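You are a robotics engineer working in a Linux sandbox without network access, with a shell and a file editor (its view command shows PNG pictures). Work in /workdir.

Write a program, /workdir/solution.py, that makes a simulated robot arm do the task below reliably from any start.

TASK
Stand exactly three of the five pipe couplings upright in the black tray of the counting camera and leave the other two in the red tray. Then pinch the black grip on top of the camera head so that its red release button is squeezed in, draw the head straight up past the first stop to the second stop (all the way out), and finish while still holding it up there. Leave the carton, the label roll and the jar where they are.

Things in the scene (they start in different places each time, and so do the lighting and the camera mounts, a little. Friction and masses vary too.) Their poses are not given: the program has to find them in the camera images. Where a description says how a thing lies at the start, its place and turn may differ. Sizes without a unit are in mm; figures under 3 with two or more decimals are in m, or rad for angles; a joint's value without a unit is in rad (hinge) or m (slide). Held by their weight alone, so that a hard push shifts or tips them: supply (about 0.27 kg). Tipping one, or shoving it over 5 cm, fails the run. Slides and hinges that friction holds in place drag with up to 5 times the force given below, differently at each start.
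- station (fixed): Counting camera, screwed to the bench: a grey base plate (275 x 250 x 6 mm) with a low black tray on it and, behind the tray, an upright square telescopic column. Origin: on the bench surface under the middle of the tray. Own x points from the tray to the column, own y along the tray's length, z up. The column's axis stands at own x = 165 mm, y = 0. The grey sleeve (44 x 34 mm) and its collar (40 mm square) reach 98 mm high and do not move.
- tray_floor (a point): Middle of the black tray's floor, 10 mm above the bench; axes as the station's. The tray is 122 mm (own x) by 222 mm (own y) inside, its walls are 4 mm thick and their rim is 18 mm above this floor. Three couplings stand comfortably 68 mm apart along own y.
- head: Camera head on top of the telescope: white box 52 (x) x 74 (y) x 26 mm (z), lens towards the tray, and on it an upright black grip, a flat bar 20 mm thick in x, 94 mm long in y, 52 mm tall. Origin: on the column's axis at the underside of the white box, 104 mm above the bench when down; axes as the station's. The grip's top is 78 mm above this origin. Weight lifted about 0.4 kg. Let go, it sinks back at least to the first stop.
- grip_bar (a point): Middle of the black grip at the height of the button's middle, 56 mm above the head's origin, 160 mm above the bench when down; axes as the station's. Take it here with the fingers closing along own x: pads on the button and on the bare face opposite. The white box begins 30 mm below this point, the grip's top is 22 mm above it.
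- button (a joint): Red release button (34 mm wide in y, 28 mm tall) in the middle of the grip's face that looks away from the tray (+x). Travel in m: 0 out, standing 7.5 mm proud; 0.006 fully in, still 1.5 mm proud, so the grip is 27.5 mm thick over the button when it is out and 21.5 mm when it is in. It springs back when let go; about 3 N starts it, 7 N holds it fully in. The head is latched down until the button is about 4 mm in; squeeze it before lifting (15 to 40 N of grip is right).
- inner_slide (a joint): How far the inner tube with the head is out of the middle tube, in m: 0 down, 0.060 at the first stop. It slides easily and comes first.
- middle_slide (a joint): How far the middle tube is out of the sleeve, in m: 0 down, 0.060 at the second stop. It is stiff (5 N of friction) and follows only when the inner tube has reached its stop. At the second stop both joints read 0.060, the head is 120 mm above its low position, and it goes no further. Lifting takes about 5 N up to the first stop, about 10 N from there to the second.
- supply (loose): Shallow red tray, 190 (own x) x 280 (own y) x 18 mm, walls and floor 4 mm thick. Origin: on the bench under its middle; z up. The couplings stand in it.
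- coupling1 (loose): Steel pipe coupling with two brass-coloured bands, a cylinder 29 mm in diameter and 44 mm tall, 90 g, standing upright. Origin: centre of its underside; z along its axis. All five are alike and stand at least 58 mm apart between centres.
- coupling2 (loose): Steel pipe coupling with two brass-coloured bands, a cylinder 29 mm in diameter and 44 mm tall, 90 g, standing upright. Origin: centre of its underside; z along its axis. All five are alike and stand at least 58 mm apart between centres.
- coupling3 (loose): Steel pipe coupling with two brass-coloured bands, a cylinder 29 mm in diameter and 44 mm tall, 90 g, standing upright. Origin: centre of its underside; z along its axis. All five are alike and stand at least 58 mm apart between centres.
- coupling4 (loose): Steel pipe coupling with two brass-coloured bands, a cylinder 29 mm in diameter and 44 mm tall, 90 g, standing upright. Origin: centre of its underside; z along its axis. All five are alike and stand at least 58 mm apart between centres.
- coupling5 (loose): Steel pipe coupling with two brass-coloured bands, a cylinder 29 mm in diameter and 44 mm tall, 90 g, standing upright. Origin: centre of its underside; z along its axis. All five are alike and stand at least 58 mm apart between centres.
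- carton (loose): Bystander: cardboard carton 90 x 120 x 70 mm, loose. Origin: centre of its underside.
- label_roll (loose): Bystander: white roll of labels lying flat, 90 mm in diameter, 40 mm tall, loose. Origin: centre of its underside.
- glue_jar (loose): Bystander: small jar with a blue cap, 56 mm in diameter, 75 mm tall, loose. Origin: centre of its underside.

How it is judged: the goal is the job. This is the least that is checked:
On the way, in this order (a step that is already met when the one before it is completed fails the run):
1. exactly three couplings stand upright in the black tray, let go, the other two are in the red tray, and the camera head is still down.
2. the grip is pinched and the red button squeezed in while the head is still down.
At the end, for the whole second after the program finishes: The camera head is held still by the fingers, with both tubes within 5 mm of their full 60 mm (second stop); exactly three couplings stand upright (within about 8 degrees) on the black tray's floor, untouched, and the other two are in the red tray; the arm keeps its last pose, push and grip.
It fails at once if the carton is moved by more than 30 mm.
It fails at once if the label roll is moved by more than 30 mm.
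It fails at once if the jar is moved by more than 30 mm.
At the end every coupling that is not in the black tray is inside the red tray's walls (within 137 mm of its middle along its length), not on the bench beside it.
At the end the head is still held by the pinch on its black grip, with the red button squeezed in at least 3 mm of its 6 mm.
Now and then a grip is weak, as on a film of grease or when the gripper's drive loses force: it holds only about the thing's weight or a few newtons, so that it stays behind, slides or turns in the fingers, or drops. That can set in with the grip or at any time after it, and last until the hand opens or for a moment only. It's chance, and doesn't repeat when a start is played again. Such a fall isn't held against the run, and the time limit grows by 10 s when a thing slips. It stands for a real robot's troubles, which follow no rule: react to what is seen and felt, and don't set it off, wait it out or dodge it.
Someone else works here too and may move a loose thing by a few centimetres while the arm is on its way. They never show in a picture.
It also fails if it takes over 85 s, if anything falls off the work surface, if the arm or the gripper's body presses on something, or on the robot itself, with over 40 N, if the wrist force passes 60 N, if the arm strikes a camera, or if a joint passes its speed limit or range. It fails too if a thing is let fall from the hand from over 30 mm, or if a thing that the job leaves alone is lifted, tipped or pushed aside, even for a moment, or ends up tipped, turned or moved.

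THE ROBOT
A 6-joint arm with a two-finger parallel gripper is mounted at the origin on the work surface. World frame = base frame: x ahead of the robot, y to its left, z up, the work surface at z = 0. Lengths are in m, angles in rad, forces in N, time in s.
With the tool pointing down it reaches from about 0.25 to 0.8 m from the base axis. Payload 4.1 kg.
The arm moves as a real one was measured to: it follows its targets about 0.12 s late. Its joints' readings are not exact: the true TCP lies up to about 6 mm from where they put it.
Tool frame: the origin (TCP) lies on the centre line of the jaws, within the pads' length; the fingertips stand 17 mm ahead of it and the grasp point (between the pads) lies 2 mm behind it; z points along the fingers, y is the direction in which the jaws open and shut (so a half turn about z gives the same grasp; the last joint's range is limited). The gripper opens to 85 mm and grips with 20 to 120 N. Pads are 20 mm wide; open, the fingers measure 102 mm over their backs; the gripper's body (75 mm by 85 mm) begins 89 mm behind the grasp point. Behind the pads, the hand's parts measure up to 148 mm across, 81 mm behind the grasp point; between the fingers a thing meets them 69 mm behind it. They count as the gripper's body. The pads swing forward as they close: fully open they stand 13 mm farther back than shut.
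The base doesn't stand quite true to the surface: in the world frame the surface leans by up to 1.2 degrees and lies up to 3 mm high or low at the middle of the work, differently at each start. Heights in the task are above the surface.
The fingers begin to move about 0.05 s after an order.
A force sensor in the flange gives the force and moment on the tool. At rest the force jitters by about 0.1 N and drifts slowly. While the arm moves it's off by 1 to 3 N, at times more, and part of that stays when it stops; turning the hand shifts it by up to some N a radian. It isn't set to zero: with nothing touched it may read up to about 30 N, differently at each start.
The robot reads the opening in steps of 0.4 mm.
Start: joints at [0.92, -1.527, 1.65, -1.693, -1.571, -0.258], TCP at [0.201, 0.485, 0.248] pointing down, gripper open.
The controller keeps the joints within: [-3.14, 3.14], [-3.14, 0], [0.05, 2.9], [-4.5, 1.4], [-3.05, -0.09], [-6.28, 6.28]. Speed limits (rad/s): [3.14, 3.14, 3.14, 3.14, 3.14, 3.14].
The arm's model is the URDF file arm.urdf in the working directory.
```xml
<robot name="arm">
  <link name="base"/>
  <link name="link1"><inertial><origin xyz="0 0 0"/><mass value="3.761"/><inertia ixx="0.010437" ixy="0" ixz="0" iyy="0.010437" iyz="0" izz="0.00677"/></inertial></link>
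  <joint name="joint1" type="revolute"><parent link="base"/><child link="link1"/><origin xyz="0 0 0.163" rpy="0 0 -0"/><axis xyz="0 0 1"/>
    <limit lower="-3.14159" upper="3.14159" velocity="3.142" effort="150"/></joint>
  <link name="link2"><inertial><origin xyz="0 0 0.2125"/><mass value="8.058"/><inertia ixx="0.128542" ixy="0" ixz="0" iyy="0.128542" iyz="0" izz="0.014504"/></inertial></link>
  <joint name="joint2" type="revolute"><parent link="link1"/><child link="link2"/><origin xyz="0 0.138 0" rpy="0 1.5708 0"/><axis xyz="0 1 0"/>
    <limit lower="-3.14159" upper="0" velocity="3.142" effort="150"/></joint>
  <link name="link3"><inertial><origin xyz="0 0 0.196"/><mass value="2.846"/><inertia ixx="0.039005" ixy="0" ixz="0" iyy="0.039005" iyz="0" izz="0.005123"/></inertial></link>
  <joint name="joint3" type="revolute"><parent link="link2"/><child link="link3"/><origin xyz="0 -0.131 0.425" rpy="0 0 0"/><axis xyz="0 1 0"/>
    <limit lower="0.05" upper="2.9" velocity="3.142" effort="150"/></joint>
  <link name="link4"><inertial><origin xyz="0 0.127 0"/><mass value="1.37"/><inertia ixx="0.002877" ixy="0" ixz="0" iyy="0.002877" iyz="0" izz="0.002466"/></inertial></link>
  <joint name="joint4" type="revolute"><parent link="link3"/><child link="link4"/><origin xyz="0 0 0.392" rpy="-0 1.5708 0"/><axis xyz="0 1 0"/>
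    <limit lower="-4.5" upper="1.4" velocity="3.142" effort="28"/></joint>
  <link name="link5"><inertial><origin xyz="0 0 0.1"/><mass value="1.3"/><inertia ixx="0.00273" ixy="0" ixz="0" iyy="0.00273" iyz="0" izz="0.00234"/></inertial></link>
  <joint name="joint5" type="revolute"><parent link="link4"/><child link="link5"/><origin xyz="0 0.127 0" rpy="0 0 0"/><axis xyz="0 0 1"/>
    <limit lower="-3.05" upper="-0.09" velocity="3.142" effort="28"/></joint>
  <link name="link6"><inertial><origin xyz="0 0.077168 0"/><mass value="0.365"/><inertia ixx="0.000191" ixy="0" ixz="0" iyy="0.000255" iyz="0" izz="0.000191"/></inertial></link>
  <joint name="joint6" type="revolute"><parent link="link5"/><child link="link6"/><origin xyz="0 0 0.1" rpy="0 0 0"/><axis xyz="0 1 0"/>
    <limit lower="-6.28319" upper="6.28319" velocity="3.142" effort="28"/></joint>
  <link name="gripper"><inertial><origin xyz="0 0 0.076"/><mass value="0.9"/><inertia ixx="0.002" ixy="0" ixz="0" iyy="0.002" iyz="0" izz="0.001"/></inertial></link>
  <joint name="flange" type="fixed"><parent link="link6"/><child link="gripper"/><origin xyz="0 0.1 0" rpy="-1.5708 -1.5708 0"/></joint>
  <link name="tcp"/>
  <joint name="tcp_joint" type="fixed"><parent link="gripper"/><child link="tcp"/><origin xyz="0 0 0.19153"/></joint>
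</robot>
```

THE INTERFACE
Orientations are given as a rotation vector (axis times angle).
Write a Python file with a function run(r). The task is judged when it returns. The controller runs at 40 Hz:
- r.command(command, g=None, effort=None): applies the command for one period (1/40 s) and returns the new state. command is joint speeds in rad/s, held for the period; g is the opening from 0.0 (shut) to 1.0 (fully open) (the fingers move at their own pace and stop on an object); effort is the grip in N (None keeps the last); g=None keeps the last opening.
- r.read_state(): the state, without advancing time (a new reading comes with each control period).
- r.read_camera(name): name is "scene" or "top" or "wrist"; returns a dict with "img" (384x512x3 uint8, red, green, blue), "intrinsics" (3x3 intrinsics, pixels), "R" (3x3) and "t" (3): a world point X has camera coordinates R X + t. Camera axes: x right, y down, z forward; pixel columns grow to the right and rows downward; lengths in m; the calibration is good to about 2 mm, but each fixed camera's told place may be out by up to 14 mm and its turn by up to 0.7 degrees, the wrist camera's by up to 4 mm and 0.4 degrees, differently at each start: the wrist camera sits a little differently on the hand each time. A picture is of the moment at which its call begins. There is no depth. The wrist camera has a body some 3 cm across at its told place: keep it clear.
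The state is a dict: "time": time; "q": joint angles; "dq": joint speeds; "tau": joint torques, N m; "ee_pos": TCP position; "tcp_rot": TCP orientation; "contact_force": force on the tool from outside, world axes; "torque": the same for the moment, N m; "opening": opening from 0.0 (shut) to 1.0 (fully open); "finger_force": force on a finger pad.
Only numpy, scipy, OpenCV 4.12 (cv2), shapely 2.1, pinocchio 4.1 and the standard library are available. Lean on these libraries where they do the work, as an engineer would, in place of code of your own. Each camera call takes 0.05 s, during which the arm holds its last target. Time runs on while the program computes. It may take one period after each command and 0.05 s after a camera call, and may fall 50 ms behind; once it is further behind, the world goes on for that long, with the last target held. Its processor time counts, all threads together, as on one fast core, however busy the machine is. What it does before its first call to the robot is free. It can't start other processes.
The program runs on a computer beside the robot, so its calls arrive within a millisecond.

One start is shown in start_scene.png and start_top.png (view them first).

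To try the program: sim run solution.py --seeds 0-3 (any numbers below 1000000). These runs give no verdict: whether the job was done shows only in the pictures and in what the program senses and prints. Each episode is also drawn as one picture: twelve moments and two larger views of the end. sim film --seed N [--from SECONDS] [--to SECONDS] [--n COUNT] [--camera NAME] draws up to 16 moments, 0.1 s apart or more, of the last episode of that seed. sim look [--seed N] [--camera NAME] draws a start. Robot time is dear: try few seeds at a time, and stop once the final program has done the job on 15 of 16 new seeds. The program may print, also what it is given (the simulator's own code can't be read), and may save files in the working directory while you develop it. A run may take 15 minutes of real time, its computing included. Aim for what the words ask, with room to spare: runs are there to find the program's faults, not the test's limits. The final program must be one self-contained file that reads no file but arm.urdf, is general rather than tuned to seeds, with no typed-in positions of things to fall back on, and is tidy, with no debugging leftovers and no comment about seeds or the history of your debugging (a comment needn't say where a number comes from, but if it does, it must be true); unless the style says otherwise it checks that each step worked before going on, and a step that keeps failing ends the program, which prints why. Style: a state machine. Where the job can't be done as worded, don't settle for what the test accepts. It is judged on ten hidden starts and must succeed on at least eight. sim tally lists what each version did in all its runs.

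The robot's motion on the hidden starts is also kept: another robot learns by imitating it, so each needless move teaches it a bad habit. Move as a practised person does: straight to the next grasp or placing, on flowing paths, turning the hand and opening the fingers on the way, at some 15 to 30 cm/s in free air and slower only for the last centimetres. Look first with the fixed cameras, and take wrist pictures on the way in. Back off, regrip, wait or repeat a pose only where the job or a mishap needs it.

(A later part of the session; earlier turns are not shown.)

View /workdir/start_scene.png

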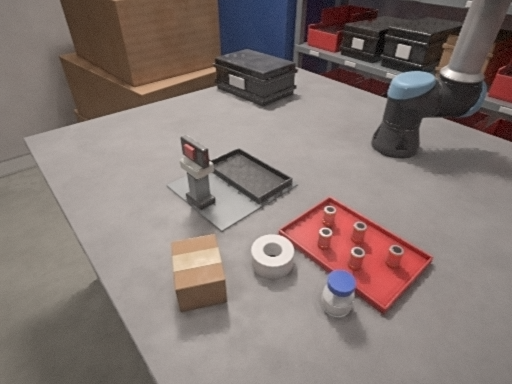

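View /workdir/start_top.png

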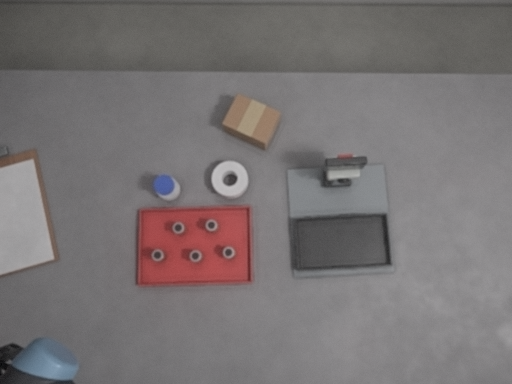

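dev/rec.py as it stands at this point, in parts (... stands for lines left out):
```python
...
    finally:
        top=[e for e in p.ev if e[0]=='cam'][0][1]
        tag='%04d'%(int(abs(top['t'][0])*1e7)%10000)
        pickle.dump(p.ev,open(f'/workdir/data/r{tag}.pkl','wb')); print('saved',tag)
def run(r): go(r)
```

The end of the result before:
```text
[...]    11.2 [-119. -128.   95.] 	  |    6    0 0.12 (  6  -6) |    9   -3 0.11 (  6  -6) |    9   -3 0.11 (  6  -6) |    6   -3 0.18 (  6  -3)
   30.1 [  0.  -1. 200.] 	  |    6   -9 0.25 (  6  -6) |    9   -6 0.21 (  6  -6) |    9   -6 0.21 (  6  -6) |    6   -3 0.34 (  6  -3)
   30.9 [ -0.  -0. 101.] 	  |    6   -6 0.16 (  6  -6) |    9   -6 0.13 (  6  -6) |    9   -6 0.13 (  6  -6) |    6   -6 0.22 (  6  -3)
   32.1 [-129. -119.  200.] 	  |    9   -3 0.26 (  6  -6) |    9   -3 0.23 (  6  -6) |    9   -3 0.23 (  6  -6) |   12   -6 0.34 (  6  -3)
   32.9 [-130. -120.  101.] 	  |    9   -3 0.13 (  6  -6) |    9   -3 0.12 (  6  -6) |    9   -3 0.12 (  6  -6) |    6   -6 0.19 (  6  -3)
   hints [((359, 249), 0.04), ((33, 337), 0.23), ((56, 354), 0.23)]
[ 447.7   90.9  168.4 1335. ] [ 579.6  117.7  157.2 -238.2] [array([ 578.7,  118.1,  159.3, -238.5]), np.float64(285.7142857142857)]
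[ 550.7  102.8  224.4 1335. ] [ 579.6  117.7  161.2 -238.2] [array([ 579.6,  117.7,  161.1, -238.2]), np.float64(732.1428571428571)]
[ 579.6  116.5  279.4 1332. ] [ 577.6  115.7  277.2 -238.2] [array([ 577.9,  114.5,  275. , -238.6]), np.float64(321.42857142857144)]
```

```bash
cd /workdir; python3 - <<'E'
s=open('solution.py').read()
head=s[:s.index('# ---------------------------------------------------------------- scene')]
def rep(a,b):
    global head
    assert head.count(a)==1,a
    head=head.replace(a,b)
rep("from enum import Enum, auto\n","from enum import Enum, auto\nfrom itertools import combinations\n")
a=head.index('# Gripper\n'); b=head.index('class Failure')
head=head[:a]+'''# Gripper
STROKE, PAD_HALF_WIDTH, PAD_THICKNESS = 0.085, 0.010, 0.0085
PAD_GAP_SEEN = 0.0872  # between the open pads' edges, as measured in wrist pictures
PLAY = 0.023  # how much wider than a coupling the fingers open round it
COUPLING_GRIP, HEAD_GRIP = 25.0, 40.0

# Couplings
RADIUS, LENGTH = 0.0145, 0.044
RING = (0.0092, 0.0136)  # radii of the bright end face, as measured in wrist pictures
BAND_HEIGHT = 0.026  # at which the brass bands of a lying coupling show
HOLD_UPRIGHT, HOLD_LYING = 0.027, 0.023  # TCP above the coupling's underside
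WANTED, TOTAL = 3, 5

# Trays (outer half sizes; heights above the bench) and camera head
RED_HALF, RED_FLOOR, RED_RIM = (0.095, 0.140), 0.004, 0.018
BLACK_HALF, BLACK_FLOOR, BLACK_RIM = (0.065, 0.115), 0.010, 0.028
WALL, PLATE, SLOT_PITCH = 0.004, 0.006, 0.068
GRIP_POINT = (0.165, 0.0, 0.160)
GRIP_HALF, GRIP_BOTTOM, GRIP_TOP = (0.010, 0.047), -0.030, 0.022
SQUEEZED = (0.0192, 0.0220)  # gap readings with the pads on the button and the button well in
STAGE, HEAD_TRAVEL = 0.060, 0.120

# Motion: speeds, and heights of the TCP
CRUISE, NEAR, SLOW, CREEP = 0.28, 0.16, 0.07, 0.015
TRAVEL_HEIGHT, LOOKOUT_HEIGHT, OVER_GRIP = 0.095, 0.225, 0.062


'''+head[b:]
rep('''    return shapely.MultiPolygon([footprint(pose, half, (0.0, side * reach)) for side in (-1, 1)])
''','''    return shapely.MultiPolygon([footprint(pose, half, (0.0, side * reach)) for side in (-1, 1)])


def hand(pose):
    """Footprint of the gripper's body and the wrist camera."""
    return footprint(pose, (0.04, 0.075)) | footprint(pose, (0.02, 0.02), (0.075, 0.0))
''')
rep("""        self.pale = (green + blue + 10.0) / (2.0 * red + 10.0)
""","""        self.pale = (green + blue + 10.0) / (2.0 * red + 10.0)
        self.yellow = (np.minimum(red, green) - blue) / (green + 40.0)
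""")
a=head.index('    def plan(self'); b=head.index('    def hide_hand')
head=head[:a]+'''    def plan(self, channel, middle, half):
        """The channel redrawn on the level plane about `middle`, with columns along x and rows along y."""
        frame = np.column_stack([[CELL, 0, 0], [0, CELL, 0], from_plan(middle, half, 0, 0) - self.eye])
        return cv2.warpPerspective(channel, self.K @ self.R @ frame, (int(2 * half[0] / CELL), int(2 * half[1] / CELL)),
                                   flags=cv2.INTER_LINEAR | cv2.WARP_INVERSE_MAP)

    def shows(self, point):
        """Whether a coupling at this point would be in plain view, from well above."""
        around = point + 0.016 * np.array([[0, 0, 0], [1, 0, 0], [-1, 0, 0], [0, 1, 0], [0, -1, 0]])
        steep = apart(point, self.eye) < 0.7 * (self.eye[2] - point[2])
        return steep and self.sample(self.clear, self.project(around)).min() > 0.9

'''+head[b:]
rep('''class Picture:
''','''CELL = 0.00125  # pixel size of a plan view


def from_plan(middle, half, column, row):
    return middle + [column * CELL - half[0], row * CELL - half[1], 0.0]


class Picture:
''')
a=head.index('def search_edges'); b=head.index('def fit_edges')
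head=head[:a]+'''def edge_contrast(picture, channel, model, pose, candidates, depths=(2.5,)):
    """How much contrast the model's edges lie on, for each candidate shift of the pose."""
    _, normal = edge_pixels(picture, model, pose)
    at = picture.project(to_world(pose, model[:, 0]) + candidates[:, None])
    contrast = np.mean([picture.sample(channel, at + depth * normal) - picture.sample(channel, at - depth * normal)
                        for depth in depths], 0)
    seen = np.prod([picture.sample(picture.clear, at + side * depths[-1] * normal) for side in (-1, 1)], 0)
    return np.mean(np.clip(contrast, -0.1, 0.5) * seen, 1)


def search_edges(picture, channel, model, pose, candidates):
    """The pose moved by the best of the candidate shifts; small ones are preferred."""
    score = edge_contrast(picture, channel, model, pose, candidates) - 0.2 * np.linalg.norm(candidates[:, :2], axis=1)
    return pose + np.append(candidates[np.argmax(score)], 0.0)


'''+head[b:]
a=head.index('def find_rings'); b=head.index('    window = (radius')
head=head[:a]+'''def find_rings(picture, middle, half, least=0.62):
    """Tops of upright couplings (a bright ring round a dark bore) on the level plane about `middle`, best first."""
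    seen = (picture.plan(picture.clear, middle, half) > 0.99).astype(np.float32)
    image = picture.plan(picture.light, middle, half)
    n = int(0.0165 / CELL)
    radius = np.hypot(*np.mgrid[-n:n + 1, -n:n + 1]) * CELL
    ring = np.where(radius < RING[0], 0.0, np.where(radius < RING[1], 1.0, 0.15))
    ring = cv2.GaussianBlur(ring, (0, 0), 1.2 * (picture.eye[2] - middle[2]) / picture.K[0, 0] / CELL)
'''+head[b:]
rep('''            fine = np.array([patch.sum(0) @ [-1, 0, 1], patch.sum(1) @ [-1, 0, 1], 0.0]) / patch.sum()
            found.append((score[row, col], corner + cell * (np.array([col, row, 0.0]) + fine)))
''','''            right, down = (patch.sum(axis) @ [-1, 0, 1] / patch.sum() for axis in (0, 1))
            found.append((score[row, col], from_plan(middle, half, col + right, row + down)))
''')
rep('''def triangulate(''','''def find_bands(picture, middle, half):
    """Middles and headings of lying couplings (two brass bands side by side) on the level plane about `middle`."""
    brass = picture.plan(picture.yellow * picture.clear, middle, half) > 0.13
    _, _, stats, centres = cv2.connectedComponentsWithStats(brass.astype(np.uint8))
    bands = [from_plan(middle, half, *centre)
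             for area, centre in zip(stats[1:, cv2.CC_STAT_AREA] * CELL ** 2, centres[1:]) if 90e-6 < area < 350e-6]
    return [((a + b) / 2, np.arctan2(b[1] - a[1], b[0] - a[0])) for a, b in combinations(bands, 2)
            if 0.024 < apart(a, b) < 0.036 and picture.shows((a + b) / 2)]


def triangulate(''')
rep('''        self.mount = np.zeros(3)
''','''        self.mount = np.zeros(3)  # the wrist camera's offset from its told place, in tool axes
''')
rep('''    def halt(self):
        """Stop where the tool is now."""
        self.lead, self.route, self.give = self.pose, deque(), np.zeros(4)
        self.trail = deque([self.lead] * len(self.WINDOW), maxlen=len(self.WINDOW))
''','''    @property
    def target(self):
        """`lead` runs along the route; the target is its smoothed trail plus what the tool has given way."""
        return self.WINDOW @ np.array(self.trail) + self.give

    def rest_at(self, pose):
        self.lead, self.route, self.give = pose, deque(), np.zeros(4)
        self.trail = deque([pose] * len(self.WINDOW), maxlen=len(self.WINDOW))

    def halt(self):
        """Stop dead, as on touching something."""
        self.rest_at(self.pose)

    def brake(self):
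        """Run out to the present target and stay there."""
        self.rest_at(self.target)
''')
rep("goal = self.WINDOW @ np.array(self.trail) + self.give\n        rotation","goal = self.target\n        rotation")
rep('''            joints += np.linalg.solve(jacobian, np.append(goal[:3] - tool.translation, pin.log3(rotation @ tool.rotation.T)))
''','''            error = np.append(goal[:3] - tool.translation, pin.log3(rotation @ tool.rotation.T))
            joints += np.linalg.solve(jacobian, error)
''')
a=head.index('    def wait(self'); b=head.index('    def wrist_picture')
head=head[:a]+'''    def comply(self, pull=None):
        """Run one period, giving way to sideways force and, if asked, keeping up an upward pull."""
        sideways = self.force[:2] - np.clip(self.force[:2], -1.5, 1.5)
        excess = np.append(sideways, 0.0 if pull is None else pull + self.force[2])
        self.give[:3] += PERIOD * np.clip(0.0006 * excess, -0.01, 0.01)
        self.tick()

    def wait(self, condition, limit=8.0, step=None):
        """Run until the condition holds, for `limit` seconds at most; says whether it does."""
        end = self.time + limit
        while not condition():
            if self.time >= end:
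                return False
            (step or self.tick)()
        return True

    def close(self, effort, step=None):
        """Shut the fingers until they stop."""
        self.opening, self.effort = 0.0, effort
        start, gaps = self.gap, deque(maxlen=3)

        def stopped():
            gaps.append(self.gap)
            return self.gap < start - 0.002 and np.ptp(gaps) < 0.0005

        self.wait(stopped, 1.0, step)

    def open(self, gap):
        """Open the fingers, and wait until they have let go."""
        self.opening, held = gap, self.gap
        self.wait(lambda: self.gap > min(held + 0.006, gap - 0.001), 1.0)

'''+head[b:]
rep('''    @property
    def force(self):''','''    @property
    def firm(self):
        """Whether the fingers press about as hard as they were told to."""
        return self.state["finger_force"] > 0.5 * self.effort

    @property
    def force(self):''')
rep('''    def tare(self):
        self.zero = np.mean(self.forces, 0)

''','')
rep('''    def rest_at(''','''    def tare(self):
        self.zero = np.mean(self.forces, 0)

    def rest_at(''')
tail='''# ---------------------------------------------------------------- scene

@dataclass(eq=False)
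class Coupling:
    base: np.ndarray  # the point of its support below its middle
    heading: float | None = None  # direction of its axis, if it lies on its side
    fresh: bool = True  # seen in the latest picture

    @property
    def upright(self):
        return self.heading is None

    @property
    def top(self):
        return self.base + [0.0, 0.0, LENGTH if self.upright else BAND_HEIGHT]

    @property
    def shape(self):
        if self.upright:
            return shapely.Point(self.base[:2]).buffer(RADIUS, 4)
        return footprint(np.append(self.base, self.heading), (LENGTH / 2, RADIUS))


@dataclass
class Grasp:
    pose: np.ndarray
    width: float  # of the coupling between the pads
    height: float  # of the TCP above the coupling's underside


class Scene:
    """Where the trays and couplings are. The z of a tray's pose is the bench's height there."""

    STATION_SHIFTS = shifts(0.036, 0.003)

    def __init__(self, top):
        dark = cv2.morphologyEx(((top.light < 0.65) & (top.pale > 0.7)).astype(np.uint8), cv2.MORPH_OPEN, np.ones((5, 5)))
        self.red = find_rectangle(top, top.pale < 0.62, RED_HALF, RED_RIM)
        station = find_rectangle(top, dark, BLACK_HALF, BLACK_RIM)
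        if self.red is None or station is None:
            raise Failure("the top camera does not show both trays")
        self.couplings = []
        self.locate_red(top, 0.0)
        outline = box_outline(BLACK_HALF, PLATE, BLACK_RIM, to_local(station, top.eye))
        self.station, _ = fit_edges(top, top.light, outline, station, (0.01, 0.01, 0.0, 0.05), (3, 2))
        tops = find_rings(top, self.red[:3] + [0, 0, RED_FLOOR + LENGTH], (0.13, 0.16), least=0.5)
        self.couplings = [Coupling(point - [0, 0, LENGTH]) for point in tops if inside(self.red, RED_HALF, point, RADIUS)]
        del self.couplings[TOTAL:]
        self.first_top, self.station_by_top, self.red_by_top = top, self.station, self.red
        self.station_score = self.last_view = None
        self.floor_felt = False

    # -- what is where

    def in_red(self, coupling):
        return inside(self.red, RED_HALF, coupling.base, 0.008)

    def in_black(self, coupling):
        return inside(self.station, BLACK_HALF, coupling.base, 0.008)

    def counted(self):
        return [c for c in self.couplings if c.upright and self.in_black(c)]

    def strays(self):
        """Couplings that neither stand in the black tray nor are in the red one."""
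        return [c for c in self.couplings if c not in self.counted() and not self.in_red(c)]

    def in_order(self):
        return len(self.couplings) == TOTAL and len(self.counted()) == WANTED and not self.strays()

    def support(self, point):
        """Height of what a thing at this place stands on."""
        if inside(self.red, RED_HALF, point):
            return self.red[2] + RED_FLOOR
        if inside(self.station, BLACK_HALF, point):
            return self.station[2] + BLACK_FLOOR
        x, y, _ = to_local(self.station, point)
        if -0.075 < x < 0.2 and abs(y) < 0.125:
            return self.station[2] + PLATE
        return np.average([self.red[2], self.station[2]], weights=[apart(self.station, point), apart(self.red, point)])

    # -- looking

    def locate_red(self, picture, reach=0.045):
        """Follow the red tray; its couplings move with it."""
        model = box_outline(RED_HALF, 0.0, RED_RIM, to_local(self.red, picture.eye))
        pose = search_edges(picture, picture.pale, model, self.red, shifts(reach, 0.005))
        pose, matched = fit_edges(picture, picture.pale, model, pose, (0.01, 0.01, 0.0, 0.05), (6, 3))
        if matched > 0.3:
            for coupling in filter(self.in_red, self.couplings):
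                coupling.base = to_world(pose, to_local(self.red, coupling.base))
            self.red = pose

    def locate_station(self, picture):
        """Add the evidence of a picture taken over the black tray to that of the earlier ones."""
        start = at_height(self.station_by_top, self.station[2])
        model = box_outline(BLACK_HALF, PLATE, BLACK_RIM, to_local(self.station, picture.eye))
        if self.station_score is None:
            self.station_score = -0.5 * np.linalg.norm(self.STATION_SHIFTS - (self.station - start)[:3], axis=1)
        self.station_score += edge_contrast(picture, picture.light, model, start, self.STATION_SHIFTS, (2.5, 7.0))
        self.station = start + np.append(self.STATION_SHIFTS[np.argmax(self.station_score)], 0.0)

    def look_at_red(self, picture):
        self.locate_red(picture)
        if self.station_score is None:
            # Until the station has been seen from close by, allow it the top camera's error at the red tray
            self.station = at_height(self.station_by_top + (self.red - self.red_by_top) * [1, 1, 0, 0], self.station[2])
        self.look(picture, self.red[:3], (0.13, 0.16))
        self.measure_height(picture.eye, [c.top for c in self.couplings if c.fresh and c.upright and self.in_red(c)])

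    def look(self, picture, middle, half, held=None):
        """Take in the couplings seen about `middle`, and forget those that should show there but don't."""
        floor = np.array([middle[0], middle[1], self.support(middle)])

        def base(point, height):
            return picture.along_ray(point, self.support(point) + height) - [0, 0, height]

        def in_hand(point):
            return held is not None and apart(picture.along_ray(point, held[2]), held) < 0.025

        seen = [Coupling(base(point, LENGTH))
                for point in find_rings(picture, floor + [0, 0, LENGTH], half) if not in_hand(point)]
        for point, heading in find_bands(picture, floor + [0, 0, BAND_HEIGHT], half):
            if not in_hand(point) and all(apart(point, c.base) > 0.025 for c in seen):
                seen.append(Coupling(base(point, BAND_HEIGHT), heading))
        missing = list(self.couplings)
        for new in sorted(seen, key=lambda c: min((apart(c.base, old.base) for old in missing), default=0.0)):
            match = min(missing, key=lambda old: apart(new.base, old.base), default=None)
            if match is not None and apart(new.base, match.base) < 0.05:
                missing.remove(match)
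                match.base, match.heading, match.fresh = new.base, new.heading, True
            else:
                self.couplings.append(new)
        for old in sorted(missing, key=lambda c: apart(c.base, middle)):
            old.fresh = False
            searched = np.all(np.abs(old.base - floor)[:2] < np.array(half) - 0.025) and not in_hand(old.top)
            if (searched and picture.shows(old.top)) or len(self.couplings) > TOTAL:
                self.couplings.remove(old)

    def measure_height(self, eye, tops):
        """Find the bench's height at the red tray from couplings seen in two pictures."""
        if not tops:
            return
        if self.last_view is not None and np.linalg.norm(self.last_view[0] - eye) > 0.04:
            earlier_eye, earlier = self.last_view
            heights = [triangulate(earlier_eye, a, eye, b)[2] for a in earlier for b in tops if apart(a, b) < 0.007]
            bench = np.median(heights) - LENGTH - RED_FLOOR if len(heights) >= 2 else np.inf
            if abs(bench) < 0.014 and np.ptp(heights) < 0.008:
                for coupling in filter(self.in_red, self.couplings):
                    coupling.base = np.append(coupling.base[:2], bench + RED_FLOOR)
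                self.red = at_height(self.red, bench)
                if not self.floor_felt:
                    self.station = at_height(self.station, bench)
        self.last_view = eye, tops

    def hints(self, top):
        """Places within reach where the top camera shows a ring or new brass but no coupling is known."""
        brass = cv2.GaussianBlur(np.minimum(top.yellow, top.yellow - self.first_top.yellow), (0, 0), 2.0)
        peaks = np.argwhere((brass > 0.04) & (brass == cv2.dilate(brass, np.ones((31, 31), np.uint8))))
        middle = (self.red + self.station)[:3] / 2 + [0, 0, LENGTH]
        points = [*find_rings(top, middle, (0.35, 0.55)), *top.on_plane(peaks[:, ::-1].astype(float), BAND_HEIGHT)]
        points = [point + (self.station - self.station_by_top)[:3] for point in points]
        return [point for point in points if 0.27 < np.hypot(*point[:2]) < 0.78 and point[0] > 0.1
                and all(apart(point, c.base) > 0.04 for c in self.couplings)]

    # -- planning

    @property
    def hand_yaw(self):
        """The hand's yaw at which the fingers close along the station's x."""
        return self.station[3] + np.pi / 2

    def head_shape(self):
        return footprint(self.station, (0.04, GRIP_HALF[1]), GRIP_POINT[:2])

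    def walls(self):
        return [footprint(pose, half) - footprint(pose, np.array(half) - WALL)
                for pose, half in ((self.red, RED_HALF), (self.station, BLACK_HALF))]

    def grasp(self, coupling):
        """The grasp with the least turn that leaves the fingers room; close to a wall it keeps above the rim."""
        if coupling.upright:
            ways = [(change, 2 * RADIUS) for change in np.radians(np.arange(-75, 91, 15))]
        else:
            across = coupling.heading - self.hand_yaw
            ways = [((change + np.pi / 2) % np.pi - np.pi / 2, width)
                    for change, width in ((across, 2 * RADIUS), (across + np.pi / 2, LENGTH))]
        others = [c.shape for c in self.couplings if c is not coupling]
        walls, head = self.walls(), self.head_shape()
        red_nearer = coupling.shape.distance(walls[0]) < coupling.shape.distance(walls[1])
        over_rim = (self.red[2] + RED_RIM if red_nearer else self.station[2] + BLACK_RIM) - coupling.base[2] + 0.019
        options = []
        for change, width in ways:
            pose = np.append(coupling.base, self.hand_yaw + change)
            levels = [(HOLD_UPRIGHT if coupling.upright else HOLD_LYING, others + walls, 0.0)]
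            if coupling.upright or (width == LENGTH and over_rim < 0.042):
                levels.append((over_rim, others, 2.0))
            pads, body_clear = fingers(pose, width + PLAY), hand(pose).distance(head) > 0.002
            for height, obstacles, penalty in levels:
                room = shapely.distance(pads, obstacles).min(initial=1.0)
                if body_clear and room > 0.001:
                    cost = abs(change) + penalty + 400.0 * max(0.0, 0.007 - room)
                    options.append((cost, Grasp(pose + height * UP, width, height)))
        return min(options, key=lambda option: option[0])[1] if options else None

    def roomiest(self, tray, spots, half, preference):
        """The hand's pose, at floor level, on the preferred one of a tray's spots that have room."""
        obstacles = self.walls() + [c.shape for c in self.couplings]
        for spot in sorted(spots, key=preference):
            pose = np.append(to_world(tray, spot), self.hand_yaw)
            if shapely.distance(footprint(pose, half), obstacles).min() > 0.007:
                return pose
        raise Failure("there is no room to set the coupling down")

    def spot_in_black(self):
        """The free slot farthest from the red tray, so that no later load passes over it."""
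        away = -np.sign(to_local(self.station, self.red[:3])[1])
        spots = [(x, y * SLOT_PITCH, BLACK_FLOOR) for x in (0.0, -0.015, 0.015) for y in np.arange(-1.25, 1.3, 0.25)]

        def preference(spot):
            return 20.0 * (abs(spot[0]) + abs(spot[1] - SLOT_PITCH * round(spot[1] / SLOT_PITCH))) - away * spot[1]

        return self.roomiest(self.station, spots, (RADIUS + 0.003, 0.035), preference)

    def spot_in_red(self):
        spots = [(x, y, RED_FLOOR) for x in np.arange(-0.04, 0.041, 0.02) for y in np.arange(-0.1, 0.101, 0.02)]
        return self.roomiest(self.red, spots, (0.03, 0.043), lambda spot: apart(to_world(self.red, spot), self.station))

    def detour(self, start, end):
        """Waypoints, if any are needed, that keep the hand clear of the camera head between two poses."""
        if (hand(start) | hand(end)).convex_hull.distance(self.head_shape()) > 0.012:
            return []
        outer = max(start, end, key=lambda pose: apart(pose, self.station))
        side = np.sign(to_local(self.station, outer[:3])[1])
        return [np.array([*to_world(self.station, (0.0, side * 0.12, 0.0))[:2], (start[2] + end[2]) / 2, self.hand_yaw])]


# ---------------------------------------------------------------- job

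class State(Enum):
    SURVEY = auto()
    CHOOSE = auto()
    REACH = auto()
    GRASP = auto()
    CARRY = auto()
    SET_DOWN = auto()
    SEARCH = auto()
    APPROACH_HEAD = auto()
    PINCH = auto()
    DRAW = auto()
    HOLD = auto()
    REGRIP = auto()
    DONE = auto()


class Job:
    """One method per state; each does its step, checks it and returns the next state."""

    def __init__(self, robot):
        self.robot, self.arm = robot, Arm(robot)
        self.scene = None
        self.coupling = self.grip = self.spot = None  # the coupling in work, how it is taken, where it goes
        self.seat, self.sag = None, 0.0  # where its top sat in the hand when taken, and how far it has slid
        self.head_down = self.head = None  # the grip point with the head down, and as last seen
        self.drag = 0.0  # the most that moving the tubes has taken
        self.mishaps = Counter()

    def run(self):
        state = State.SURVEY
        while state is not State.DONE:
            state = getattr(self, state.name.lower())()

    def mishap(self, what, then):
        """Note a failed step and go on to the state that deals with it, unless it keeps failing."""
        self.mishaps[what] += 1
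        if self.mishaps[what] > 3:
            raise Failure(f"{what}, {self.mishaps[what]} times")
        print(f"{self.arm.time:.1f} s: {what}")
        return then

    def cross_to(self, goal):
        """Head for the place above the goal: up from among the couplings, across, and slower at the end."""
        start, legs = self.arm.lead, []
        above = at_height(goal, max(self.scene.red[2], self.scene.station[2]) + TRAVEL_HEIGHT)
        if start[2] < above[2] - 0.005:
            start = at_height(start, above[2])
            legs.append((start, 0.2))
        for start in self.scene.detour(start, above):
            legs.append((start, CRUISE))
        if apart(start, above) > 0.06:
            back = (start - above)[:2] * 0.045 / apart(start, above)
            legs.append((above + [*back, 0.35 * (start[2] - above[2]), 0.0], CRUISE))
        self.arm.follow(*legs, (above, NEAR))

    def descend(self, goal, last_speed=SLOW):
        """Go down to the goal, lining up on the way; stops and says no if the fingers meet something."""
        arm = self.arm
        lined_up = max(arm.lead[2] - 0.008, goal[2])
        arm.tare()
        arm.follow((at_height(goal, lined_up), NEAR), (at_height(goal, min(lined_up, goal[2] + 0.012)), NEAR),
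                   (goal, last_speed))
        arm.wait(lambda: arm.arrived(0.003) or arm.force[2] > 7.0)
        if not arm.arrived(0.003):
            arm.halt()
            return False
        return True

    # -- couplings

    def survey(self):
        self.scene = Scene(Picture(self.robot.read_camera("top")))
        self.arm.calibrate_camera()
        return State.CHOOSE

    def choose(self):
        scene = self.scene
        if scene.in_order():
            return State.APPROACH_HEAD
        candidates = scene.strays()
        if not candidates and len(scene.counted()) < WANTED:
            candidates = [c for c in scene.couplings if c.upright and scene.in_red(c)]
        if not candidates:
            if len(scene.couplings) == TOTAL:
                raise Failure("too few couplings are still upright")
            return self.mishap("a coupling is missing", State.SEARCH)
        for self.coupling in sorted(candidates, key=lambda c: apart(c.base, scene.station)):
            self.grip = scene.grasp(self.coupling)
            if self.grip is not None:
                return State.REACH
        raise Failure("there is no room for the hand at the coupling")

    def reach(self):
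        """Go to above the coupling, looking on the way, until a close picture agrees with the aim."""
        arm, scene = self.arm, self.scene
        for distance in (0.04, 0.0, 0.0, 0.0):
            aim, arm.opening = self.grip.pose, self.grip.width + PLAY
            self.cross_to(aim)
            arm.wait(lambda: apart(arm.lead, aim) < distance or (not arm.route and apart(arm.pose, aim) < 0.04))
            if scene.in_red(self.coupling):
                scene.look_at_red(arm.wrist_picture())
            else:
                scene.look(arm.wrist_picture(), self.coupling.base, (0.12, 0.12))
            self.grip = scene.grasp(self.coupling)
            if self.coupling not in scene.couplings or self.grip is None:
                return self.mishap("the coupling has moved", State.CHOOSE)
            if scene.in_red(self.coupling) and not self.coupling.upright:
                return self.mishap("the coupling has tipped over", State.CHOOSE)
            change = self.grip.pose - aim
            if distance == 0.0 and self.coupling.fresh and np.hypot(*change[:2]) < 0.006 and abs(change[3]) < 0.1:
                arm.opening = self.grip.width + PLAY
                return State.GRASP
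            if distance == 0.0 and not self.coupling.fresh:
                arm.wait(lambda: arm.arrived(0.012))
        scene.couplings.remove(self.coupling)
        return self.mishap("the coupling is not in sight", State.SEARCH)

    def grasp(self):
        arm = self.arm
        if not self.descend(self.grip.pose, SLOW if self.coupling.upright else 2 * CREEP):
            return self.mishap("the fingers met something above the coupling", State.SEARCH)
        arm.close(COUPLING_GRIP)
        if not self.holding():
            return self.mishap("the fingers missed the coupling", State.SEARCH)
        self.scene.couplings.remove(self.coupling)
        return State.CARRY

    def holding(self):
        return -0.006 < self.arm.gap - self.grip.width < 0.002

    def held_top(self):
        """Where the top of the held coupling should be."""
        return self.arm.pose[:3] + (self.coupling.top - self.coupling.base) - [0, 0, self.grip.height]

    def find_seat(self, picture):
        """Where the held coupling's top appears, in the hand's axes; None if no upright top is there."""
        tops = find_rings(picture, self.held_top(), (0.04, 0.04), least=0.55) if self.coupling.upright else []
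        seats = [to_local(self.arm.pose, top) for top in tops]
        return next((seat for seat in seats if abs(seat[1]) < 0.004), None)

    def find_sag(self, picture):
        """How far the coupling has slid down in the fingers since it was taken; None if that can't be seen."""
        seat = self.find_seat(picture)
        if seat is None or self.seat is None:
            return None
        eye = to_local(self.arm.pose, picture.eye)
        return (eye[2] - seat[2]) * (seat[0] - self.seat[0]) / (eye[0] - seat[0])

    def carry(self):
        arm, scene = self.arm, self.scene
        to_black = self.coupling.upright and len(scene.counted()) < WANTED
        find_spot = scene.spot_in_black if to_black else scene.spot_in_red
        self.spot = find_spot()
        self.cross_to(self.spot)
        self.seat = self.find_seat(arm.wrist_picture())

        def weak_at_lift_off():
            return not arm.firm and arm.pose[2] < self.grip.pose[2] + 0.006

        for distance in (0.05, 0.0):
            arm.wait(lambda: not arm.route or apart(arm.lead, self.spot) < distance
                     or not self.holding() or weak_at_lift_off())
            if not self.holding():
                arm.brake()
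                return self.mishap("the coupling slipped out of the fingers", State.SEARCH)
            if weak_at_lift_off():
                arm.halt()
                arm.open(self.grip.width + PLAY)
                scene.couplings.append(self.coupling)
                return self.mishap("the grip on the coupling is weak", State.GRASP)
            picture = arm.wrist_picture()
            if inside(scene.station, BLACK_HALF, arm.pose[:3]):
                scene.locate_station(picture)
            scene.look(picture, (scene.station if to_black else scene.red)[:3], (0.10, 0.14), self.held_top())
            self.spot = find_spot()
            self.cross_to(self.spot)
        self.sag = self.find_sag(picture)
        return State.SET_DOWN

    def set_down(self):
        """Lower the coupling until the floor is felt, creeping from where it might first touch."""
        arm, scene = self.arm, self.scene
        goal = self.spot + self.grip.height * UP
        doubt = 0.004 if scene.floor_felt else 0.010
        doubt += 0.018 if self.sag is None or self.sag > 0.008 else 0.0
        doubt = min(doubt + max(self.sag or 0.0, 0.0), arm.lead[2] - goal[2] - 0.014)
        arm.tare()
        arm.follow(*arm.route, (goal + (doubt + 0.012) * UP, NEAR), (goal + doubt * UP, SLOW), (goal - 0.014 * UP, CREEP))
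        arm.wait(lambda: arm.force[2] > 6.0 or arm.arrived() or not self.holding())
        touched, held = arm.force[2] > 6.0, self.holding()
        arm.halt()
        if not held:
            return self.mishap("the coupling slipped out of the fingers", State.SEARCH)
        arm.opening = self.grip.width + PLAY
        sag = self.find_sag(arm.wrist_picture())
        arm.wait(lambda: arm.gap > self.grip.width + 0.003, 1.0)
        if self.coupling.upright and (sag is None or abs(sag) > 0.003):
            return self.mishap("the coupling shifted in the fingers", State.SEARCH)
        base = arm.lead[:3] - [0, 0, self.grip.height]
        if touched and self.coupling.upright and inside(scene.station, BLACK_HALF, base):
            scene.station, scene.floor_felt = at_height(scene.station, base[2] - BLACK_FLOOR), True
        along_pads = arm.lead[3] + (np.pi / 2 if self.grip.width == LENGTH else 0.0)
        scene.couplings.append(Coupling(base, None if self.coupling.upright else along_pads))
        return State.CHOOSE

    def search(self):
        """Let go and look about, first from close by, until all the couplings are accounted for."""
        arm, scene = self.arm, self.scene

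        def all_found_from(pose):
            arm.follow((at_height(arm.lead, max(arm.lead[2], pose[2])), CRUISE), (pose, CRUISE))
            arm.wait(lambda: arm.arrived(0.008) and arm.gap > arm.opening - 0.002)
            scene.look(arm.wrist_picture(), to_world(arm.pose, (0.04, 0.0, 0.0)), (0.24, 0.22))
            return len(scene.couplings) == TOTAL

        def lookout(point):
            return np.array([point[0], point[1], LOOKOUT_HEIGHT, scene.hand_yaw])

        arm.open(LENGTH + PLAY)
        here = arm.lead
        if all_found_from(at_height(here, max(here[2], scene.support(here[:3]) + TRAVEL_HEIGHT))):
            return State.CHOOSE
        if all_found_from(lookout(here)):
            return State.CHOOSE
        hints = sorted(scene.hints(Picture(self.robot.read_camera("top"))), key=lambda point: apart(point, here))
        for point in hints[:2] + sorted([scene.station, scene.red], key=lambda tray: apart(tray, here)):
            if all_found_from(lookout(point)):
                return State.CHOOSE
        for point in scene.hints(Picture(self.robot.read_camera("top")))[:3]:
            if all_found_from(lookout(point)):
                return State.CHOOSE
        raise Failure(f"only {len(scene.couplings)} of the {TOTAL} couplings can be found")

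    # -- camera head

    def find_head(self, picture, pose, candidates, spread):
        """The grip point from the outline of the black grip, and the share of that outline that was found."""
        eye = to_local(pose, picture.eye) * [1, 0, 1]  # both ends count by their top edges
        model = box_outline(GRIP_HALF, GRIP_BOTTOM, GRIP_TOP, eye)
        return fit_edges(picture, picture.light, model, search_edges(picture, picture.light, model, pose, candidates), spread)

    def find_raised_head(self):
        """Like find_head, for a head that may be at any height below the hand."""
        heights = np.arange(0.0, np.clip(self.arm.pose[2] - self.head_down[2], 0.0, HEAD_TRAVEL) + 0.008, 0.002)
        return self.find_head(self.arm.wrist_picture(), self.head_down, shifts(0.001, 0.001, heights),
                              (0.001, 0.001, 0.004, 0.003))

    def approach_head(self):
        """Swing up over the grip, counting the couplings in the black tray on the way."""
        arm, scene = self.arm, self.scene
        head = np.append(to_world(scene.station, GRIP_POINT), scene.station[3])
        above = np.append(head[:3] + [0, 0, OVER_GRIP], scene.hand_yaw)
        here = to_local(head, arm.lead[:3])
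        clear = above + np.append(turn(head[3]) @ (here * [1, 1, 0]) * min(1.0, 0.1 / np.hypot(*here[:2])), 0.0)
        arm.opening = 2 * RADIUS + PLAY
        arm.follow((at_height(arm.lead, max(arm.lead[2], scene.station[2] + TRAVEL_HEIGHT)), 0.2),
                   (clear, CRUISE), (above, 0.2))
        unseen = set(scene.counted())
        for distance in (0.10, 0.03, 0.004):
            arm.wait(lambda: apart(arm.pose, above) < distance and arm.pose[2] > head[2])
            picture = arm.wrist_picture()
            scene.look(picture, scene.station[:3], (0.10, 0.14))
            unseen = {c for c in unseen if not c.fresh}
            if not scene.in_order():
                arm.brake()
                return self.mishap("the black tray does not hold three upright couplings", State.SEARCH)
            if distance < 0.05:
                self.head, matched = self.find_head(picture, head, shifts(0.014, 0.002), (0.005, 0.005, 0.002, 0.02))
                if matched > 0.45 and not unseen:
                    self.head_down = self.head
                    return State.PINCH
        scene.couplings = [c for c in scene.couplings if c not in unseen]
        return self.mishap("the grip or a placed coupling is not in sight", State.SEARCH)

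    def squeezing(self):
        return self.arm.firm and SQUEEZED[0] < self.arm.gap < SQUEEZED[1]

    def pinch(self):
        arm = self.arm
        if not self.descend(np.append(to_world(self.head, (0.00075, 0.0, -0.002)), self.head[3] + np.pi / 2)):
            return self.mishap("the fingers met something above the grip", State.REGRIP)
        arm.tare()
        arm.close(HEAD_GRIP, arm.comply)
        arm.wait(lambda: np.hypot(*arm.force[:2]) < 4.0, 0.8, arm.comply)
        return State.DRAW if self.squeezing() else self.mishap("the button is not squeezed in", State.REGRIP)

    def draw(self):
        """Lift briskly, then creep until the pull rises above the tubes' drag: the second stop."""
        arm = self.arm
        top = arm.lead + (HEAD_TRAVEL - (self.head[2] - self.head_down[2])) * UP
        arm.follow((top - 0.008 * UP, 0.12), (top + 0.015 * UP, CREEP))
        while self.squeezing() and not arm.arrived():
            arm.comply()
            pull, short = -arm.force[2], top[2] - arm.pose[2]
            if short > 0.007:
                self.drag = max(self.drag, min(pull, 34.0))
            if pull > self.drag + 6.0:
                arm.halt()
                return State.HOLD if short < 0.005 else self.mishap("the head sticks", State.REGRIP)
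        arm.brake()
        return self.mishap("the head slipped in the fingers", State.REGRIP)

    def hold(self):
        """Keep the head drawn against the stop, and make sure that the grip bears that."""
        arm = self.arm
        height = arm.pose[2]
        arm.wait(lambda: not self.squeezing(), 0.6, lambda: arm.comply(pull=15.0))
        if self.squeezing() and -arm.force[2] > 11.0 and abs(arm.pose[2] - height) < 0.002:
            return State.DONE
        return self.mishap("the head slipped in the fingers", State.REGRIP)

    def regrip(self):
        """Let the head down to where it rests, let go, and find the grip again from above."""
        arm = self.arm
        arm.wait(lambda: arm.arrived(0.002), 0.5, arm.comply)
        if arm.gap > 0.015:
            raised = self.find_raised_head()[0][2] - self.head_down[2]
            arm.follow((arm.lead - np.clip(raised - 0.012, 0.0, STAGE) * UP, SLOW))
            arm.wait(lambda: arm.arrived() or arm.force[2] > 4.0 or arm.gap < 0.015, 2.0, arm.comply)
            arm.halt()
        arm.opening = 2 * RADIUS + PLAY
        arm.wait(lambda: arm.gap > arm.opening - 0.002, 1.0)
        self.head, _ = self.find_raised_head()
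        above = np.append(self.head[:2], [max(arm.lead[2], self.head[2] + OVER_GRIP), arm.lead[3]])
        arm.follow((at_height(arm.lead, above[2]), NEAR), (above, NEAR))
        arm.wait(lambda: arm.arrived(0.004))
        self.head, matched = self.find_raised_head()
        return State.PINCH if matched > 0.45 else self.mishap("the grip is not in sight", State.REGRIP)


def run(r):
    try:
        Job(r).run()
        print("Done: three couplings stand in the black tray and the head is held at the second stop.")
    except Failure as failure:
        print(f"Stopped: {failure}.")
'''
open('solution.py','w').write(head.replace("from collections import deque","from collections import Counter, deque")+tail)
r=open('dev/rec.py').read()
r=r.replace("class P:","""LOG=[];J=[None];CUR=['']
def wrap(name):
    f=getattr(mod.Job,name)
    def g(self):
        J[0]=self; CUR[0]=name; LOG.append('%s@%.1f'%(name[:5],self.arm.time)); o=f(self)
        if name=='carry': LOG.append('(sag %s)'%(None if self.sag is None else round(self.sag*1e3,1)))
        if name=='set_down': LOG.append('(z %.1f/%.1f)'%(self.scene.red[2]*1e3,self.scene.station[2]*1e3))
        if name=='hold': LOG.append('(drag %.1f lift %.1f pull %.1f gap %.1f)'%(self.drag,(self.arm.pose[2]-self.head_down[2]+.002)*1e3,-self.arm.force[2],self.arm.gap*1e3))
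        if name in('regrip','approach_head') and self.head is not None: LOG.append('(head %s)'%((mod.to_local(self.scene.station,self.head[:3])-mod.GRIP_POINT)*1e3).round(1))
        return o
    setattr(mod.Job,name,g)
for st in mod.State:
    if st.name!='DONE': wrap(st.name.lower())
class P:""").replace("print('saved',tag)","""print(' '.join(LOG)); print('saved',tag)
        c=[e[1]['time'] for e in p.ev if e[0]=='cmd']; d=np.diff(c); print('stalls',[(round(c[i],1),round(d[i],3)) for i in np.where(d>.08)[0]])""")
open('dev/rec.py','w').write(r)
E
sim run dev/rec.py --seeds 0-3
```

```text
seed 0: ran (25.85 s)
  peaks (forces smoothed over 0.04 s; joint_speed as a share of its limit): {'wrist_N': 24.91, 'joint_speed': 0.26}
  printed:
    Done: three couplings stand in the black tray and the head is held at the second stop.
    surve@0.0 choos@0.0 reach@0.0 grasp@3.0 carry@4.1 (sag -0.1) set_d@6.0 (z 0.0/4.1) choos@7.2 reach@7.2 grasp@9.3 carry@10.4 (sag 0.2) set_d@12.2 (z 4.9/7.6) choos@13.2 reach@13.2 grasp@15.1 carry@16.2 (sag -0.8) set_d@17.8 (z 4.9/7.6) choos@18.9 appro@18.9 (head [-0.2 -0.5 -5.9]) pinch@20.4 draw@22.0 hold@23.9 (drag 14.2 lift 120.9 pull 15.3 gap 19.6)
    saved 0913
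    stalls []
seed 1: ran (26.05 s)
  peaks (forces smoothed over 0.04 s; joint_speed as a share of its limit): {'wrist_N': 23.59, 'joint_speed': 0.35}
  printed:
    Done: three couplings stand in the black tray and the head is held at the second stop.
    surve@0.0 choos@0.0 reach@0.0 grasp@2.2 carry@3.3 (sag 1.1) set_d@5.2 (z 5.8/6.9) choos@6.7 reach@6.7 grasp@8.9 carry@10.0 (sag 1.1) set_d@11.9 (z 6.6/8.3) choos@13.0 reach@13.0 grasp@14.9 carry@16.1 (sag 0.3) set_d@17.8 (z 5.6/6.5) choos@19.0 appro@19.0 (head [ 3.7 -0.5 -6.2]) pinch@20.5 draw@22.2 hold@24.1 (drag 17.3 lift 121.1 pull 15.0 gap 19.6)
    saved 9214
    stalls []
seed 2: ran (25.4 s)
  peaks (forces smoothed over 0.04 s; joint_speed as a share of its limit): {'wrist_N': 23.09, 'joint_speed': 0.53}
  printed:
    Done: three couplings stand in the black tray and the head is held at the second stop.
    surve@0.0 choos@0.0 reach@0.0 grasp@2.7 carry@3.8 (sag 0.1) set_d@5.5 (z 0.0/5.2) choos@6.7 reach@6.7 grasp@8.9 carry@10.0 (sag 0.4) set_d@11.7 (z 0.0/4.0) choos@12.9 reach@12.9 grasp@14.6 carry@15.8 (sag 0.1) set_d@17.2 (z 0.0/3.8) choos@18.4 appro@18.4 (head [ 0.7 -2.5 -2.8]) pinch@19.9 draw@21.6 hold@23.5 (drag 14.2 lift 121.0 pull 14.4 gap 19.6)
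    saved 0531
    stalls []
seed 3: ran (26.52 s)
  peaks (forces smoothed over 0.04 s; joint_speed as a share of its limit): {'wrist_N': 21.68, 'joint_speed': 0.51}
  printed:
    16.8 s: the grip on the coupling is weak
    Done: three couplings stand in the black tray and the head is held at the second stop.
    surve@0.0 choos@0.0 reach@0.0 grasp@2.1 carry@3.2 (sag 0.8) set_d@4.9 (z 0.5/-0.9) choos@6.5 reach@6.5 grasp@9.5 carry@10.6 (sag 0.4) set_d@12.2 (z 0.4/-3.4) choos@13.5 reach@13.5 grasp@15.3 carry@16.4 (sag 0.4) grasp@16.8 carry@17.1 (sag 0.5) set_d@18.6 (z 0.6/-0.5) choos@19.6 appro@19.6 (head [ 4.7  2.8 -4. ]) pinch@21.1 draw@22.7 hold@24.6 (drag 14.9 lift 121.0 pull 15.1 gap 20.0)
    saved 5526
    stalls []
seed 0 drawn, picture: /workdir/pics/film_22_0.png
seed 1 drawn, picture: /workdir/pics/film_22_1.png
seed 2 drawn, picture: /workdir/pics/film_22_2.png
seed 3 drawn, picture: /workdir/pics/film_22_3.png
4 run
```

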